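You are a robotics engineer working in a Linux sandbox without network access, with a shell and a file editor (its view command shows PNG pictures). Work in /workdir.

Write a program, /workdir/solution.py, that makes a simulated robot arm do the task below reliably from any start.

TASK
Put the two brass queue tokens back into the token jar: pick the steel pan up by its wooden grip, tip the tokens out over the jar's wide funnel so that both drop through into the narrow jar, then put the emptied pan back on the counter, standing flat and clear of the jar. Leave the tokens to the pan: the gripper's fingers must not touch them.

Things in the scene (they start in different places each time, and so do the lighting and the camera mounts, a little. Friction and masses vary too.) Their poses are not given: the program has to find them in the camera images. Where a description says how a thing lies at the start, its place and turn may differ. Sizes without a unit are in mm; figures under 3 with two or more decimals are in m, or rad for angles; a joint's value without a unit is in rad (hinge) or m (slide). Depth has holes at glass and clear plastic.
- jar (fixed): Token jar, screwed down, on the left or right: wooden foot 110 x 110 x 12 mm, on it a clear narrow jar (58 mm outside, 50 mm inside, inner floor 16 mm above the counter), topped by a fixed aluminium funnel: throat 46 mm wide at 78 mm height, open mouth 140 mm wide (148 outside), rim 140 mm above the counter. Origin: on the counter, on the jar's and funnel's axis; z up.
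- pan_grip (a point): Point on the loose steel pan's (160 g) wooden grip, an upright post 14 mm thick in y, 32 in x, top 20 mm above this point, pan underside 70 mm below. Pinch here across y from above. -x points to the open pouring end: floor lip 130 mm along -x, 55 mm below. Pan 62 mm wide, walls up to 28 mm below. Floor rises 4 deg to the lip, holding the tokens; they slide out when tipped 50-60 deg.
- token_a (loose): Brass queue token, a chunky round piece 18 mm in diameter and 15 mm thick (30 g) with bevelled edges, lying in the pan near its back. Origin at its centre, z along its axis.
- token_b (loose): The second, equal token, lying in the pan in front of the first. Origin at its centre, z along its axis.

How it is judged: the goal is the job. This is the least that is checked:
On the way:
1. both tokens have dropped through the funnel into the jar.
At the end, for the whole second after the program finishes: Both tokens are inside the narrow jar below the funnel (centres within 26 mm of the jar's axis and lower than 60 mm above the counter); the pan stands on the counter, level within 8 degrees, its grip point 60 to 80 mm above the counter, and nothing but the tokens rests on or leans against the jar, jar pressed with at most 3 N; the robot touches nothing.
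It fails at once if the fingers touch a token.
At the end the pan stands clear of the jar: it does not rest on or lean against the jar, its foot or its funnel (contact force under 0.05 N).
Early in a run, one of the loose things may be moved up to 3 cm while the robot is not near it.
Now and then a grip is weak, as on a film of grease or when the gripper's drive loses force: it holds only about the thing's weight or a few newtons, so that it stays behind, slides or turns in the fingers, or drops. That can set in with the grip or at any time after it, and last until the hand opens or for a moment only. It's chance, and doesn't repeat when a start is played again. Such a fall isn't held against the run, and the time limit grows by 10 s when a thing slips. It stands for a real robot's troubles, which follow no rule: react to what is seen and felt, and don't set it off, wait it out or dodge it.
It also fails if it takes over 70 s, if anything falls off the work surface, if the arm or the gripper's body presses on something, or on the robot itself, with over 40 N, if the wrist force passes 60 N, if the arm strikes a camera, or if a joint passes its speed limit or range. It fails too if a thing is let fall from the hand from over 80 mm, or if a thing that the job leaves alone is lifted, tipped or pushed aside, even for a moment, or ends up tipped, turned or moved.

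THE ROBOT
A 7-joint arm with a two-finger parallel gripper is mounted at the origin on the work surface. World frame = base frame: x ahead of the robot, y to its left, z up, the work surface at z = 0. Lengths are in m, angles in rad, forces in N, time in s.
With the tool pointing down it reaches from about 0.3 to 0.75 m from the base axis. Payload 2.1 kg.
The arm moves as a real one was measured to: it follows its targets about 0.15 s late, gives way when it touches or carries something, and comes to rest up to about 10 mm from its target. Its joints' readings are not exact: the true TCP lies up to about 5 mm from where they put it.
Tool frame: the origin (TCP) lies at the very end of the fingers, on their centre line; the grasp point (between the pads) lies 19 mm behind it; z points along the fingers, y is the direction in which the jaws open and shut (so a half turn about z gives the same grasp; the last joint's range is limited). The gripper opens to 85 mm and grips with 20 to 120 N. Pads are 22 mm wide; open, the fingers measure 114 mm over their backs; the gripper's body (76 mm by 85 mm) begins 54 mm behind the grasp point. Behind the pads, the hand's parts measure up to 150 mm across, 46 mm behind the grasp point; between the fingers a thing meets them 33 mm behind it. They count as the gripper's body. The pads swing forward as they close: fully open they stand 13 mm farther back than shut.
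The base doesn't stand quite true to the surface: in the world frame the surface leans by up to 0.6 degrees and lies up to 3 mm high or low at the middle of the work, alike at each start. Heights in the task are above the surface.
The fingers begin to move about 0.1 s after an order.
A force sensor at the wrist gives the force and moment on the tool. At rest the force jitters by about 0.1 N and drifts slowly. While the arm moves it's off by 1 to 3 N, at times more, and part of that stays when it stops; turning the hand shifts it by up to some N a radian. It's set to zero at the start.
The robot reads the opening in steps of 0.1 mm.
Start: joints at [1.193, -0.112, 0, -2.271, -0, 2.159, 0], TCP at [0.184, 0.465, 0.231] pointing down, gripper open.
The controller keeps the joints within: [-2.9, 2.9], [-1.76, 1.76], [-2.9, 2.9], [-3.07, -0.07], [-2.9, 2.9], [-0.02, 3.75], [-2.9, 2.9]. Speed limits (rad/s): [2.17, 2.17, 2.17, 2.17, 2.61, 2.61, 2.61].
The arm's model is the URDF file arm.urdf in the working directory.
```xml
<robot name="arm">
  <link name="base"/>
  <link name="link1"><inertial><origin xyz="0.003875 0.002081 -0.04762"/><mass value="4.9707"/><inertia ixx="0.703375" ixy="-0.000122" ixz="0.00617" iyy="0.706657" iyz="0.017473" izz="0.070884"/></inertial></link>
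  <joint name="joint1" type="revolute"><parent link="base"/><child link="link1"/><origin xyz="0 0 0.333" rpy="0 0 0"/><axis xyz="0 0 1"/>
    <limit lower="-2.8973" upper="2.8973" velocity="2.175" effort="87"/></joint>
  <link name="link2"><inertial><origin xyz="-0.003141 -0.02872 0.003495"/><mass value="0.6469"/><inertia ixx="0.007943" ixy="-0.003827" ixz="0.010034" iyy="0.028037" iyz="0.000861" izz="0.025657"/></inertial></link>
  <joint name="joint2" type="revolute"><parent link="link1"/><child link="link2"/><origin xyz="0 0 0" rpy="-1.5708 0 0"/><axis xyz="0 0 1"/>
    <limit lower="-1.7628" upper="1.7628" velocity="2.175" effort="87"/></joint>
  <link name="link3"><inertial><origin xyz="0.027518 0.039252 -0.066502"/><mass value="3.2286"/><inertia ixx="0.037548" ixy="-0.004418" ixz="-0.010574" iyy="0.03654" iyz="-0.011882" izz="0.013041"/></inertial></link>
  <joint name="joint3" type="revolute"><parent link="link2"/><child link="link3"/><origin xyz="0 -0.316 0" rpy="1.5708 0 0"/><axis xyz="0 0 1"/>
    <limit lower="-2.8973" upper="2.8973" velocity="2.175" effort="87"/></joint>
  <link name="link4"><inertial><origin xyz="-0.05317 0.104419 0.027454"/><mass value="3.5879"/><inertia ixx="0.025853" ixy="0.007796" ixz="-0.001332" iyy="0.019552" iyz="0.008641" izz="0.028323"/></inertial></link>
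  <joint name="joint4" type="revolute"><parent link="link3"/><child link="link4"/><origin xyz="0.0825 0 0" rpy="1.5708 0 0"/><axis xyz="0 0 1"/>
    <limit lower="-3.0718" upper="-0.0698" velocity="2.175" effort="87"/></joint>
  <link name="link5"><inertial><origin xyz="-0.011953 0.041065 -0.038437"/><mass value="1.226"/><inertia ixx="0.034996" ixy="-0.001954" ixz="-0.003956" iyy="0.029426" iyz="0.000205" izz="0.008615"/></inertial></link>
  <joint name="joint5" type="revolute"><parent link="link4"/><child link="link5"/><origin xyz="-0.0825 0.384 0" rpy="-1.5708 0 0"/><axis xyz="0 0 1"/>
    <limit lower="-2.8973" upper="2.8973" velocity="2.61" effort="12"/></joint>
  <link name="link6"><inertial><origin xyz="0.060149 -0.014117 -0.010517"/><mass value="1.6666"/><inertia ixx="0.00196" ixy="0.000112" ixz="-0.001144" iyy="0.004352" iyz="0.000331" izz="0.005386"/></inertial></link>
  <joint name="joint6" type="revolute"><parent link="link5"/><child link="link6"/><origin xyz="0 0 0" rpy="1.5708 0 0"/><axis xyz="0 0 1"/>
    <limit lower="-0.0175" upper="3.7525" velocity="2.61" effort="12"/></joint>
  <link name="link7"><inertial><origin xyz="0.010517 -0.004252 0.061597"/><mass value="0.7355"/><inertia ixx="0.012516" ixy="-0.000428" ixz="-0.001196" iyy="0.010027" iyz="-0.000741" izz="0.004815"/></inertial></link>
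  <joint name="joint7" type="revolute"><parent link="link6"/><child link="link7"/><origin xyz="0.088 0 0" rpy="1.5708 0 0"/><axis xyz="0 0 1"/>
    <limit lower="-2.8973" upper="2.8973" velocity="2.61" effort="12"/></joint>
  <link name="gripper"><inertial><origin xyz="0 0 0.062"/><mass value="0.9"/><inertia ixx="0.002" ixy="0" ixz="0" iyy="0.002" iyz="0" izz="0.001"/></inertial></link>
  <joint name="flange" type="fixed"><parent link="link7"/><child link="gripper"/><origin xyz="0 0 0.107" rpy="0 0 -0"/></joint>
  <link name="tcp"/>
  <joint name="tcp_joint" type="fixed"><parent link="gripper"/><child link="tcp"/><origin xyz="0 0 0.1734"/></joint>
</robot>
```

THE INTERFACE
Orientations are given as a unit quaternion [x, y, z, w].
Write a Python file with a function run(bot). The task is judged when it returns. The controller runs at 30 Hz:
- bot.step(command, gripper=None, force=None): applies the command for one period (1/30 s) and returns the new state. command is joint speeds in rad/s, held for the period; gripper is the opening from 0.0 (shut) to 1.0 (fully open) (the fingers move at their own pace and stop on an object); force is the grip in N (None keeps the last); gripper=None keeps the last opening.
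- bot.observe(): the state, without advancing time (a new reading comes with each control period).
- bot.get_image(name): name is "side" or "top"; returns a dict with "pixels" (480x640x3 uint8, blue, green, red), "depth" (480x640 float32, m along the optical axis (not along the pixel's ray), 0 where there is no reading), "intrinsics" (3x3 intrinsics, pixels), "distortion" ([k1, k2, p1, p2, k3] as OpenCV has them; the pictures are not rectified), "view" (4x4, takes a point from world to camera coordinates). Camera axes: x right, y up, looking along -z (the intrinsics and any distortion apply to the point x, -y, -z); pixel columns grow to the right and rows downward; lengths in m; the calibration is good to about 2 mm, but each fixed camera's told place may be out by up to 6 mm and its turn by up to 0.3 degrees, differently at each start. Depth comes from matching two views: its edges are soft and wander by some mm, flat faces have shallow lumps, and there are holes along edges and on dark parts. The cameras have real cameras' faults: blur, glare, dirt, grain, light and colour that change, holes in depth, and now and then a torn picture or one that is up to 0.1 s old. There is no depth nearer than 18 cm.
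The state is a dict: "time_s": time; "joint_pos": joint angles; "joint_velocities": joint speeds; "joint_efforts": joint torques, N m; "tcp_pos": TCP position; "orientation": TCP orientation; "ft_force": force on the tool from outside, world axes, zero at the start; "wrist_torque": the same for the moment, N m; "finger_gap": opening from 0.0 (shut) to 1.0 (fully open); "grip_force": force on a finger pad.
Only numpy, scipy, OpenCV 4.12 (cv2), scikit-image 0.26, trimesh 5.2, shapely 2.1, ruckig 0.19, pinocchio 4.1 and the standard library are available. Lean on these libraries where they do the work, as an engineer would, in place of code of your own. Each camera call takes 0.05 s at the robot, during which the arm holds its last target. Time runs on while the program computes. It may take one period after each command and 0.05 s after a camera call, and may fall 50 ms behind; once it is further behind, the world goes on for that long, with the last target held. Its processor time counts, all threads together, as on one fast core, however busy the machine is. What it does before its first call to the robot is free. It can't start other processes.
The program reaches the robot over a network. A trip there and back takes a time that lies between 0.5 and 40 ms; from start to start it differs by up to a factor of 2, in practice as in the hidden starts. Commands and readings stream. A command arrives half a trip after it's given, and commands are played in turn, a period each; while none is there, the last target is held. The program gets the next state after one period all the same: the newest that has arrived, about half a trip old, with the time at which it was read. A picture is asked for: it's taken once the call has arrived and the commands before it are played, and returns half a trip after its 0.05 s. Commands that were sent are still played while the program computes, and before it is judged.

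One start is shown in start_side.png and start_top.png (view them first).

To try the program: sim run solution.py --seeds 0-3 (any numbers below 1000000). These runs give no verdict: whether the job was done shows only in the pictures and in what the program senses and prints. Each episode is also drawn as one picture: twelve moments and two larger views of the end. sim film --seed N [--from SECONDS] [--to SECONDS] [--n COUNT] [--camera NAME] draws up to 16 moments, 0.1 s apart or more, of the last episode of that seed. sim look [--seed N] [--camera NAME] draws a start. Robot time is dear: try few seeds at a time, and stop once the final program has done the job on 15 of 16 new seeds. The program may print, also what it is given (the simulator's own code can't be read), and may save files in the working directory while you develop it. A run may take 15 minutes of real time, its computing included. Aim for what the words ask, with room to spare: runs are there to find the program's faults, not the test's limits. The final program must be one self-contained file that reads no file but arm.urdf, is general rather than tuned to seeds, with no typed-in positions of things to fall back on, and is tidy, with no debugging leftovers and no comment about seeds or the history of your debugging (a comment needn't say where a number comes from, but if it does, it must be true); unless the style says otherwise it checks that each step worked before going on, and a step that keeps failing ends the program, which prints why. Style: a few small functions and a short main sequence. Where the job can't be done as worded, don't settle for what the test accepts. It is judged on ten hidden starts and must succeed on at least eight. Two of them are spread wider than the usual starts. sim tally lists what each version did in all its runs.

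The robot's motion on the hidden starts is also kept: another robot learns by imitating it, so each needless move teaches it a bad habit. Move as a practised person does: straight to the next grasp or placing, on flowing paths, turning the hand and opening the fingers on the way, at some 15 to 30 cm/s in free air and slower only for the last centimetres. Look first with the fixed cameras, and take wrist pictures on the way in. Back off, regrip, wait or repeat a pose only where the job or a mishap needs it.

View /workdir/start_side.png

View /workdir/start_top.png

```bash
cd /workdir; ls -la; sim --help; cat arm.urdf | head -5; nproc; python3 -c "import matplotlib; print('mpl')"
```

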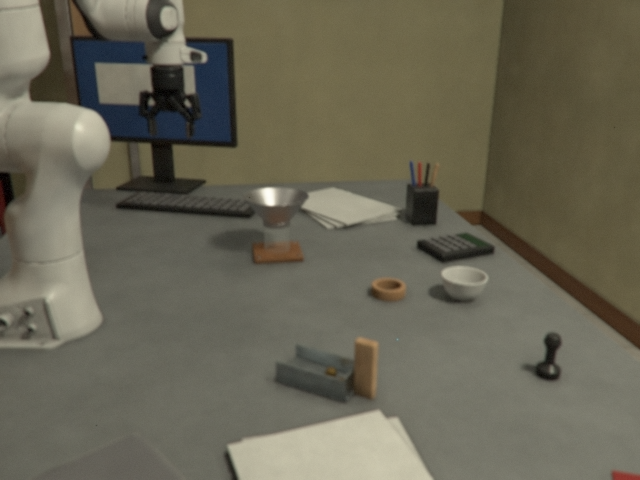

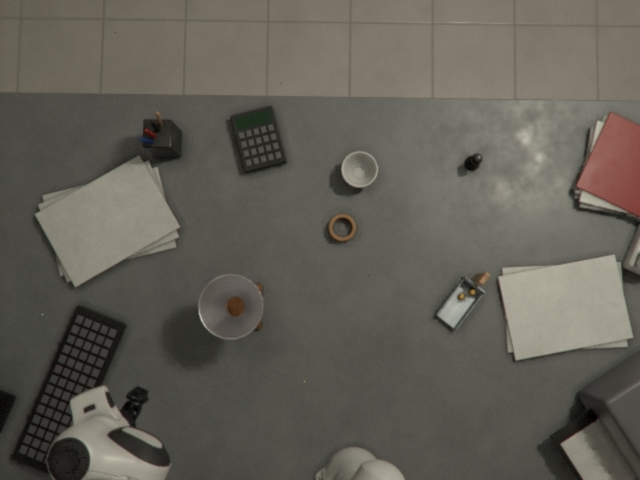

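```text
total 708
drwxr-xr-x  3 agent agent   4096 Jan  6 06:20 .
drwxr-xr-x 23 root  root    4096 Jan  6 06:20 ..
-rw-r--r--  1 agent agent   3563 Jan  1  1970 arm.urdf
drwxr-xr-x  2 agent agent   4096 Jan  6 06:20 pics
-rw-r--r--  1 agent agent 351338 Jan  1  1970 start_side.png
-rw-r--r--  1 agent agent 356241 Jan  1  1970 start_top.png
usage: sim [-h] {run,look,film,tally} ...

positional arguments:
  {run,look,film,tally}

options:
  -h, --help            show this help message and exit
<robot name="arm">
  <link name="base"/>
  <link name="link1"><inertial><origin xyz="0.003875 0.002081 -0.04762"/><mass value="4.9707"/><inertia ixx="0.703375" ixy="-0.000122" ixz="0.00617" iyy="0.706657" iyz="0.017473" izz="0.070884"/></inertial></link>
  <joint name="joint1" type="revolute"><parent link="base"/><child link="link1"/><origin xyz="0 0 0.333" rpy="0 0 0"/><axis xyz="0 0 1"/>
    <limit lower="-2.8973" upper="2.8973" velocity="2.175" effort="87"/></joint>
4
Traceback (most recent call last):
  File "<string>", line 1, in <module>
    import matplotlib; print('mpl')
    ^^^^^^^^^^^^^^^^^
ModuleNotFoundError: No module named 'matplotlib'
```

```bash
cd /workdir; sim run --help; sim look --help; sim film --help; ls pics
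mkdir -p data; cat > cap.py <<'E'
import pickle, numpy as np, glob, time
def run(bot):
    s=bot.observe()
    d={'state':s,'top':[],'side':[]}
    for i in range(3):
        for n in('top','side'):
            d[n].append(bot.get_image(n))
    k=len(glob.glob('data/cap*.pkl'))
    name='data/cap_%d.pkl'%int(abs(d['top'][0]['view'][0,3]*1e7+d['side'][0]['view'][0,3]*1e7))
    pickle.dump(d,open(name,'wb'))
    print(name,s, bot.observe()['time_s'])
    for n in('top','side'):
        print(n,d[n][0]['intrinsics'],d[n][0]['distortion'],np.linalg.inv(d[n][0]['view']))
E
sim run cap.py --seeds 0-7
```

```text
usage: sim run [-h] [--seeds SEEDS] [--film] program

positional arguments:
  program

options:
  -h, --help     show this help message and exit
  --seeds SEEDS
  --film
usage: sim look [-h] [--seed SEED] [--camera CAMERA]

options:
  -h, --help       show this help message and exit
  --seed SEED
  --camera CAMERA
usage: sim film [-h] [--seed SEED] [--from START] [--to STOP] [--n N]
                [--camera CAMERA]

options:
  -h, --help       show this help message and exit
  --seed SEED
  --from START
  --to STOP
  --n N
  --camera CAMERA
seed 0: ran (1.77 s)
  peaks (forces smoothed over 0.04 s; joint_speed as a share of its limit): {'wrist_N': 0.05, 'joint_speed': 0.0}
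  printed:
    data/cap_4548038.pkl {'time_s': 0.0, 'joint_pos': array([ 1.19299428e+00, -1.12468496e-01,  1.11814150e-05, -2.27262717e+00,
           -3.16437121e-07,  2.15910318e+00,  1.08523834e-05]), 'joint_velocities': array([-0.00298562, -0.00110849, -0.00240628,  0.00055862,  0.00171763,
            0.00402036,  0.00037673]), 'joint_efforts': array([ 5.87583158e-02, -2.61339037e+01, -3.79869259e-02,  2.27704206e+01,
            5.80588539e-01,  2.56322868e+00,  1.63136496e-02]), 'tcp_pos': array([0.1841727 , 0.46408185, 0.23091265]), 'orientation': array([ 8.27308173e-01,  5.61748083e-01, -4.36179484e-04,  2.97093277e-04]), 'ft_force': array([0., 0., 0.]), 'wrist_torque': array([-0.00405777, -0.00262471, -0.00610352]), 'grip_force': 0.0, 'finger_gap': 0.9996604215456675} 0.4583
    top [[608.53333333   0.         325.76666667]
     [  0.         608.53333333 255.5       ]
     [  0.           0.           1.        ]] [-0.0007  0.      0.      0.      0.    ] [[-0.0073498   0.99657447 -0.08237302  0.40627835]
     [-0.99997018 -0.00752024 -0.00175901  0.04730774]
     [-0.00237245  0.08235763  0.99660002  1.49418436]
     [ 0.          0.          0.          1.        ]]
    side [[608.8   0.  334.7]
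     [  0.  608.8 249.9]
     [  0.    0.    1. ]] [-0.0148  0.      0.      0.      0.    ] [[ 0.98192622  0.05503663 -0.18108525  0.3157552 ]
     [-0.18885996  0.34742014 -0.91849397 -1.01999841]
     [ 0.01236185  0.93609306  0.35153516  0.48180419]
     [ 0.          0.          0.          1.        ]]
seed 1: ran (1.7 s)
  peaks (forces smoothed over 0.04 s; joint_speed as a share of its limit): {'wrist_N': 0.05, 'joint_speed': 0.0}
  printed:
    data/cap_4231007.pkl {'time_s': 0.0, 'joint_pos': array([ 1.19300130e+00, -1.12462065e-01,  1.39419203e-06, -2.27263415e+00,
            1.66606130e-06,  2.15912174e+00, -3.01920385e-06]), 'joint_velocities': array([-2.56499477e-03, -4.02442857e-05,  3.08163825e-03,  3.04704377e-03,
            2.07870463e-03,  1.83697177e-03,  1.20081552e-03]), 'joint_efforts': array([ 6.03096912e-02, -2.61223600e+01, -3.24374456e-02,  2.27841621e+01,
            5.90871526e-01,  2.56766227e+00,  1.61329062e-02]), 'tcp_pos': array([0.1841741 , 0.46408299, 0.2309079 ]), 'orientation': array([ 8.27305347e-01,  5.61752247e-01, -4.34824994e-04,  2.94508039e-04]), 'ft_force': array([0., 0., 0.]), 'wrist_torque': array([ 0.00602302, -0.01378039,  0.00407707]), 'grip_force': 0.0, 'finger_gap': 0.9996604215456675} 0.3917
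    top [[608.53333333   0.         325.76666667]
     [  0.         608.53333333 255.5       ]
     [  0.           0.           1.        ]] [-0.0007  0.      0.      0.      0.    ] [[-0.02011009  0.99573811 -0.09000663  0.38868561]
     [-0.99977256 -0.02066722 -0.00526205  0.05780305]
     [-0.00709981  0.08988034  0.99592726  1.51521011]
     [ 0.          0.          0.          1.        ]]
    side [[608.8   0.  334.7]
     [  0.  608.8 249.9]
     [  0.    0.    1. ]] [-0.0148  0.      0.      0.      0.    ] [[ 0.97940279  0.09375382 -0.17883061  0.31526238]
     [-0.20066885  0.35365315 -0.91359808 -1.00572251]
     [-0.0224093   0.93066625  0.36518236  0.49627313]
     [ 0.          0.          0.          1.        ]]
seed 2: ran (1.79 s)
  peaks (forces smoothed over 0.04 s; joint_speed as a share of its limit): {'wrist_N': 0.05, 'joint_speed': 0.0}
  printed:
    data/cap_4726310.pkl {'time_s': 0.0, 'joint_pos': array([ 1.19301075e+00, -1.12461824e-01,  5.90788492e-06, -2.27262782e+00,
           -5.96935304e-06,  2.15912737e+00,  1.65787241e-06]), 'joint_velocities': array([ 0.00168393,  0.00110743,  0.00169976, -0.0015384 ,  0.00172362,
            0.00036927,  0.00031166]), 'joint_efforts': array([ 5.85500629e-02, -2.61329558e+01, -4.96904271e-02,  2.27702947e+01,
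            5.83751060e-01,  2.56401214e+00,  3.82730641e-03]), 'tcp_pos': array([0.18417056, 0.46408897, 0.23091114]), 'orientation': array([ 8.27301559e-01,  5.61757831e-01, -4.28048018e-04,  2.94055808e-04]), 'ft_force': array([0., 0., 0.]), 'wrist_torque': array([ 0.00151688,  0.00791364, -0.00431007]), 'grip_force': 0.0, 'finger_gap': 0.9996604215456675} 0.475
    top [[608.53333333   0.         325.76666667]
     [  0.         608.53333333 255.5       ]
     [  0.           0.           1.        ]] [-0.0007  0.      0.      0.      0.    ] [[ 0.01451976  0.99607653 -0.08729673  0.4000929 ]
     [-0.99974488  0.01597284  0.01596985  0.07473867]
     [ 0.01730157  0.08704259  0.99605434  1.52062876]
     [ 0.          0.          0.          1.        ]]
    side [[608.8   0.  334.7]
     [  0.  608.8 249.9]
     [  0.    0.    1. ]] [-0.0148  0.      0.      0.      0.    ] [[ 0.9793562   0.0629298  -0.19209702  0.31144617]
     [-0.20150024  0.37958976 -0.90294477 -1.00187112]
     [ 0.01609593  0.92301216  0.38443396  0.51802852]
     [ 0.          0.          0.          1.        ]]
seed 3: ran (1.78 s)
  peaks (forces smoothed over 0.04 s; joint_speed as a share of its limit): {'wrist_N': 0.05, 'joint_speed': 0.0}
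  printed:
    data/cap_4309235.pkl {'time_s': 0.0, 'joint_pos': array([ 1.19300394e+00, -1.12463087e-01, -1.10165052e-06, -2.27262862e+00,
            1.11115431e-05,  2.15911804e+00,  3.87084711e-06]), 'joint_velocities': array([ 1.82461628e-04,  1.67512896e-03, -5.91701220e-04, -8.68672147e-04,
            3.30030065e-04, -2.09661044e-03, -6.34538738e-05]), 'joint_efforts': array([ 7.02699335e-02, -2.61280263e+01, -4.36635853e-02,  2.27597524e+01,
            5.83450945e-01,  2.57071239e+00,  1.85421271e-02]), 'tcp_pos': array([0.1841729 , 0.464085  , 0.23091059]), 'orientation': array([ 8.27308712e-01,  5.61747293e-01, -4.35926469e-04,  2.90341750e-04]), 'ft_force': array([0., 0., 0.]), 'wrist_torque': array([-0.00400858, -0.00557265, -0.00852155]), 'grip_force': 0.0, 'finger_gap': 0.9996604215456675} 0.4667
    top [[608.53333333   0.         325.76666667]
     [  0.         608.53333333 255.5       ]
     [  0.           0.           1.        ]] [-0.0007  0.      0.      0.      0.    ] [[ 0.02343243  0.99778045 -0.06233059  0.41311889]
     [-0.99967859  0.02278228 -0.0111212   0.05793709]
     [-0.00967648  0.06257116  0.9979936   1.52153112]
     [ 0.          0.          0.          1.        ]]
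    side [[608.8   0.  334.7]
     [  0.  608.8 249.9]
     [  0.    0.    1. ]] [-0.0148  0.      0.      0.      0.    ] [[ 0.98000961  0.05715366 -0.19056395  0.29529877]
     [-0.19844975  0.34871789 -0.91597682 -0.99614662]
     [ 0.01410163  0.93548345  0.35308901  0.48250301]
     [ 0.          0.          0.          1.        ]]
seed 4: ran (1.73 s)
  peaks (forces smoothed over 0.04 s; joint_speed as a share of its limit): {'wrist_N': 0.05, 'joint_speed': 0.0}
  printed:
    data/cap_4223037.pkl {'time_s': 0.0, 'joint_pos': array([ 1.19300296e+00, -1.12461769e-01,  3.92612176e-06, -2.27262299e+00,
            3.13001277e-06,  2.15911757e+00, -1.13586073e-05]), 'joint_velocities': array([-9.40831885e-04, -1.19455356e-03, -1.34460406e-03,  1.23701628e-03,
            1.43323814e-03, -9.22622032e-04, -7.09119039e-05]), 'joint_efforts': array([ 6.26927223e-02, -2.61422982e+01, -4.78820301e-02,  2.27724117e+01,
            5.78199570e-01,  2.57920919e+00,  1.03084507e-03]), 'tcp_pos': array([0.18417325, 0.46408715, 0.23091244]), 'orientation': array([ 8.27302063e-01,  5.61757086e-01, -4.32320710e-04,  2.92242253e-04]), 'ft_force': array([0., 0., 0.]), 'wrist_torque': array([ 0.01582807, -0.01136838,  0.01699754]), 'grip_force': 0.0, 'finger_gap': 0.9996604215456675} 0.425
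    top [[608.53333333   0.         325.76666667]
     [  0.         608.53333333 255.5       ]
     [  0.           0.           1.        ]] [-0.0007  0.      0.      0.      0.    ] [[ 0.01210184  0.99561895 -0.09271707  0.38972781]
     [-0.99980917  0.01062622 -0.01639247  0.04468779]
     [-0.01533542  0.09289776  0.99555755  1.51855518]
     [ 0.          0.          0.          1.        ]]
    side [[608.8   0.  334.7]
     [  0.  608.8 249.9]
     [  0.    0.    1. ]] [-0.0148  0.      0.      0.      0.    ] [[ 0.9884956   0.05106202 -0.14236966  0.33083572]
     [-0.15117847  0.36243044 -0.91966801 -1.03291895]
     [ 0.00463899  0.93061101  0.36598037  0.5107805 ]
     [ 0.          0.          0.          1.        ]]
seed 5: ran (1.77 s)
  peaks (forces smoothed over 0.04 s; joint_speed as a share of its limit): {'wrist_N': 0.05, 'joint_speed': 0.0}
  printed:
    data/cap_4276989.pkl {'time_s': 0.0, 'joint_pos': array([ 1.19300447e+00, -1.12469211e-01,  2.10129044e-06, -2.27263932e+00,
            4.46319335e-06,  2.15910875e+00, -1.34842026e-05]), 'joint_velocities': array([-0.00152003, -0.00246698,  0.00085066,  0.00051378,  0.00159793,
           -0.0039743 , -0.00173864]), 'joint_efforts': array([ 6.75075732e-02, -2.61451020e+01, -3.73020407e-02,  2.27544389e+01,
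            5.76116481e-01,  2.56114527e+00,  2.10244615e-02]), 'tcp_pos': array([0.18416994, 0.46407914, 0.23090799]), 'orientation': array([ 8.27301754e-01,  5.61757533e-01, -4.40014288e-04,  2.96671678e-04]), 'ft_force': array([0., 0., 0.]), 'wrist_torque': array([-0.00133765,  0.00358048,  0.00573954]), 'grip_force': 0.0, 'finger_gap': 0.9996604215456675} 0.4583
    top [[608.53333333   0.         325.76666667]
     [  0.         608.53333333 255.5       ]
     [  0.           0.           1.        ]] [-0.0007  0.      0.      0.      0.    ] [[-0.0162468   0.99678226 -0.07849308  0.39867556]
     [-0.9998185  -0.0154146   0.01119646  0.06967881]
     [ 0.00995049  0.07866074  0.99685178  1.50635645]
     [ 0.          0.          0.          1.        ]]
    side [[608.8   0.  334.7]
     [  0.  608.8 249.9]
     [  0.    0.    1. ]] [-0.0148  0.      0.      0.      0.    ] [[ 0.97843509  0.09058351 -0.18563243  0.29826524]
     [-0.20551947  0.33708035 -0.91877015 -1.00905335]
     [-0.02065238  0.93710803  0.34842792  0.50163602]
     [ 0.          0.          0.          1.        ]]
seed 6: ran (1.75 s)
  peaks (forces smoothed over 0.04 s; joint_speed as a share of its limit): {'wrist_N': 0.05, 'joint_speed': 0.0}
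  printed:
    data/cap_4585986.pkl {'time_s': 0.0, 'joint_pos': array([ 1.19299365e+00, -1.12470363e-01,  1.84780443e-06, -2.27263163e+00,
           -8.30165053e-06,  2.15912616e+00, -1.34161570e-06]), 'joint_velocities': array([ 8.04575705e-05, -1.41973474e-03, -9.41963940e-04,  1.44978041e-03,
            9.15482203e-04, -1.09836077e-03,  2.01492674e-04]), 'joint_efforts': array([ 7.24823454e-02, -2.61229582e+01, -3.74942793e-02,  2.27724914e+01,
            5.71015611e-01,  2.56992929e+00,  8.07331576e-03]), 'tcp_pos': array([0.18418032, 0.46408392, 0.23091358]), 'orientation': array([ 8.27306288e-01,  5.61750868e-01, -4.26179020e-04,  2.93675984e-04]), 'ft_force': array([0., 0., 0.]), 'wrist_torque': array([0.00696346, 0.00253408, 0.0032297 ]), 'grip_force': 0.0, 'finger_gap': 0.9996604215456675} 0.4417
    top [[608.53333333   0.         325.76666667]
     [  0.         608.53333333 255.5       ]
     [  0.           0.           1.        ]] [-0.0007  0.      0.      0.      0.    ] [[ 1.27198762e-02  9.97488247e-01 -6.96807071e-02  4.25832217e-01]
     [-9.99918929e-01  1.26483198e-02 -1.46804865e-03  4.36721283e-02]
     [-5.83017405e-04  6.96937314e-02  9.97568265e-01  1.50878183e+00]
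     [ 0.00000000e+00  0.00000000e+00  0.00000000e+00  1.00000000e+00]]
    side [[608.8   0.  334.7]
     [  0.  608.8 249.9]
     [  0.    0.    1. ]] [-0.0148  0.      0.      0.      0.    ] [[ 0.98543114  0.02703297 -0.16791275  0.31585256]
     [-0.1668098   0.346152   -0.92322981 -1.01948501]
     [ 0.03316569  0.93778889  0.34561833  0.49506818]
     [ 0.          0.          0.          1.        ]]
seed 7: ran (1.79 s)
  peaks (forces smoothed over 0.04 s; joint_speed as a share of its limit): {'wrist_N': 0.05, 'joint_speed': 0.0}
  printed:
    data/cap_4197936.pkl {'time_s': 0.0, 'joint_pos': array([ 1.19299623e+00, -1.12461530e-01,  3.52481637e-07, -2.27264202e+00,
            3.18658719e-06,  2.15911102e+00, -1.71050891e-06]), 'joint_velocities': array([ 2.10422823e-05,  3.35287739e-04,  2.33647320e-03, -1.08989117e-03,
            1.39000347e-03,  7.78907326e-04, -1.14807748e-03]), 'joint_efforts': array([ 8.24448554e-02, -2.61409603e+01, -5.66932440e-02,  2.27831739e+01,
            5.77350811e-01,  2.55081802e+00,  1.71620876e-02]), 'tcp_pos': array([0.1841743 , 0.46407602, 0.23090313]), 'orientation': array([ 8.27307664e-01,  5.61748825e-01, -4.43122915e-04,  2.99306018e-04]), 'ft_force': array([0., 0., 0.]), 'wrist_torque': array([-0.00850012,  0.0056924 ,  0.01542107]), 'grip_force': 0.0, 'finger_gap': 0.9996604215456675} 0.475
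    top [[608.53333333   0.         325.76666667]
     [  0.         608.53333333 255.5       ]
     [  0.           0.           1.        ]] [-0.0007  0.      0.      0.      0.    ] [[ 0.02987333  0.99521345 -0.09304718  0.38554786]
     [-0.99945341  0.02842202 -0.01688408  0.04843473]
     [-0.01415868  0.09350071  0.99551853  1.49917879]
     [ 0.          0.          0.          1.        ]]
    side [[608.8   0.  334.7]
     [  0.  608.8 249.9]
     [  0.    0.    1. ]] [-0.0148  0.      0.      0.      0.    ] [[ 0.98075612  0.09355664 -0.17136099  0.29723031]
     [-0.19375239  0.35837073 -0.91325267 -1.02433264]
     [-0.02403009  0.92887974  0.36960111  0.50214794]
     [ 0.          0.          0.          1.        ]]
8 run
```

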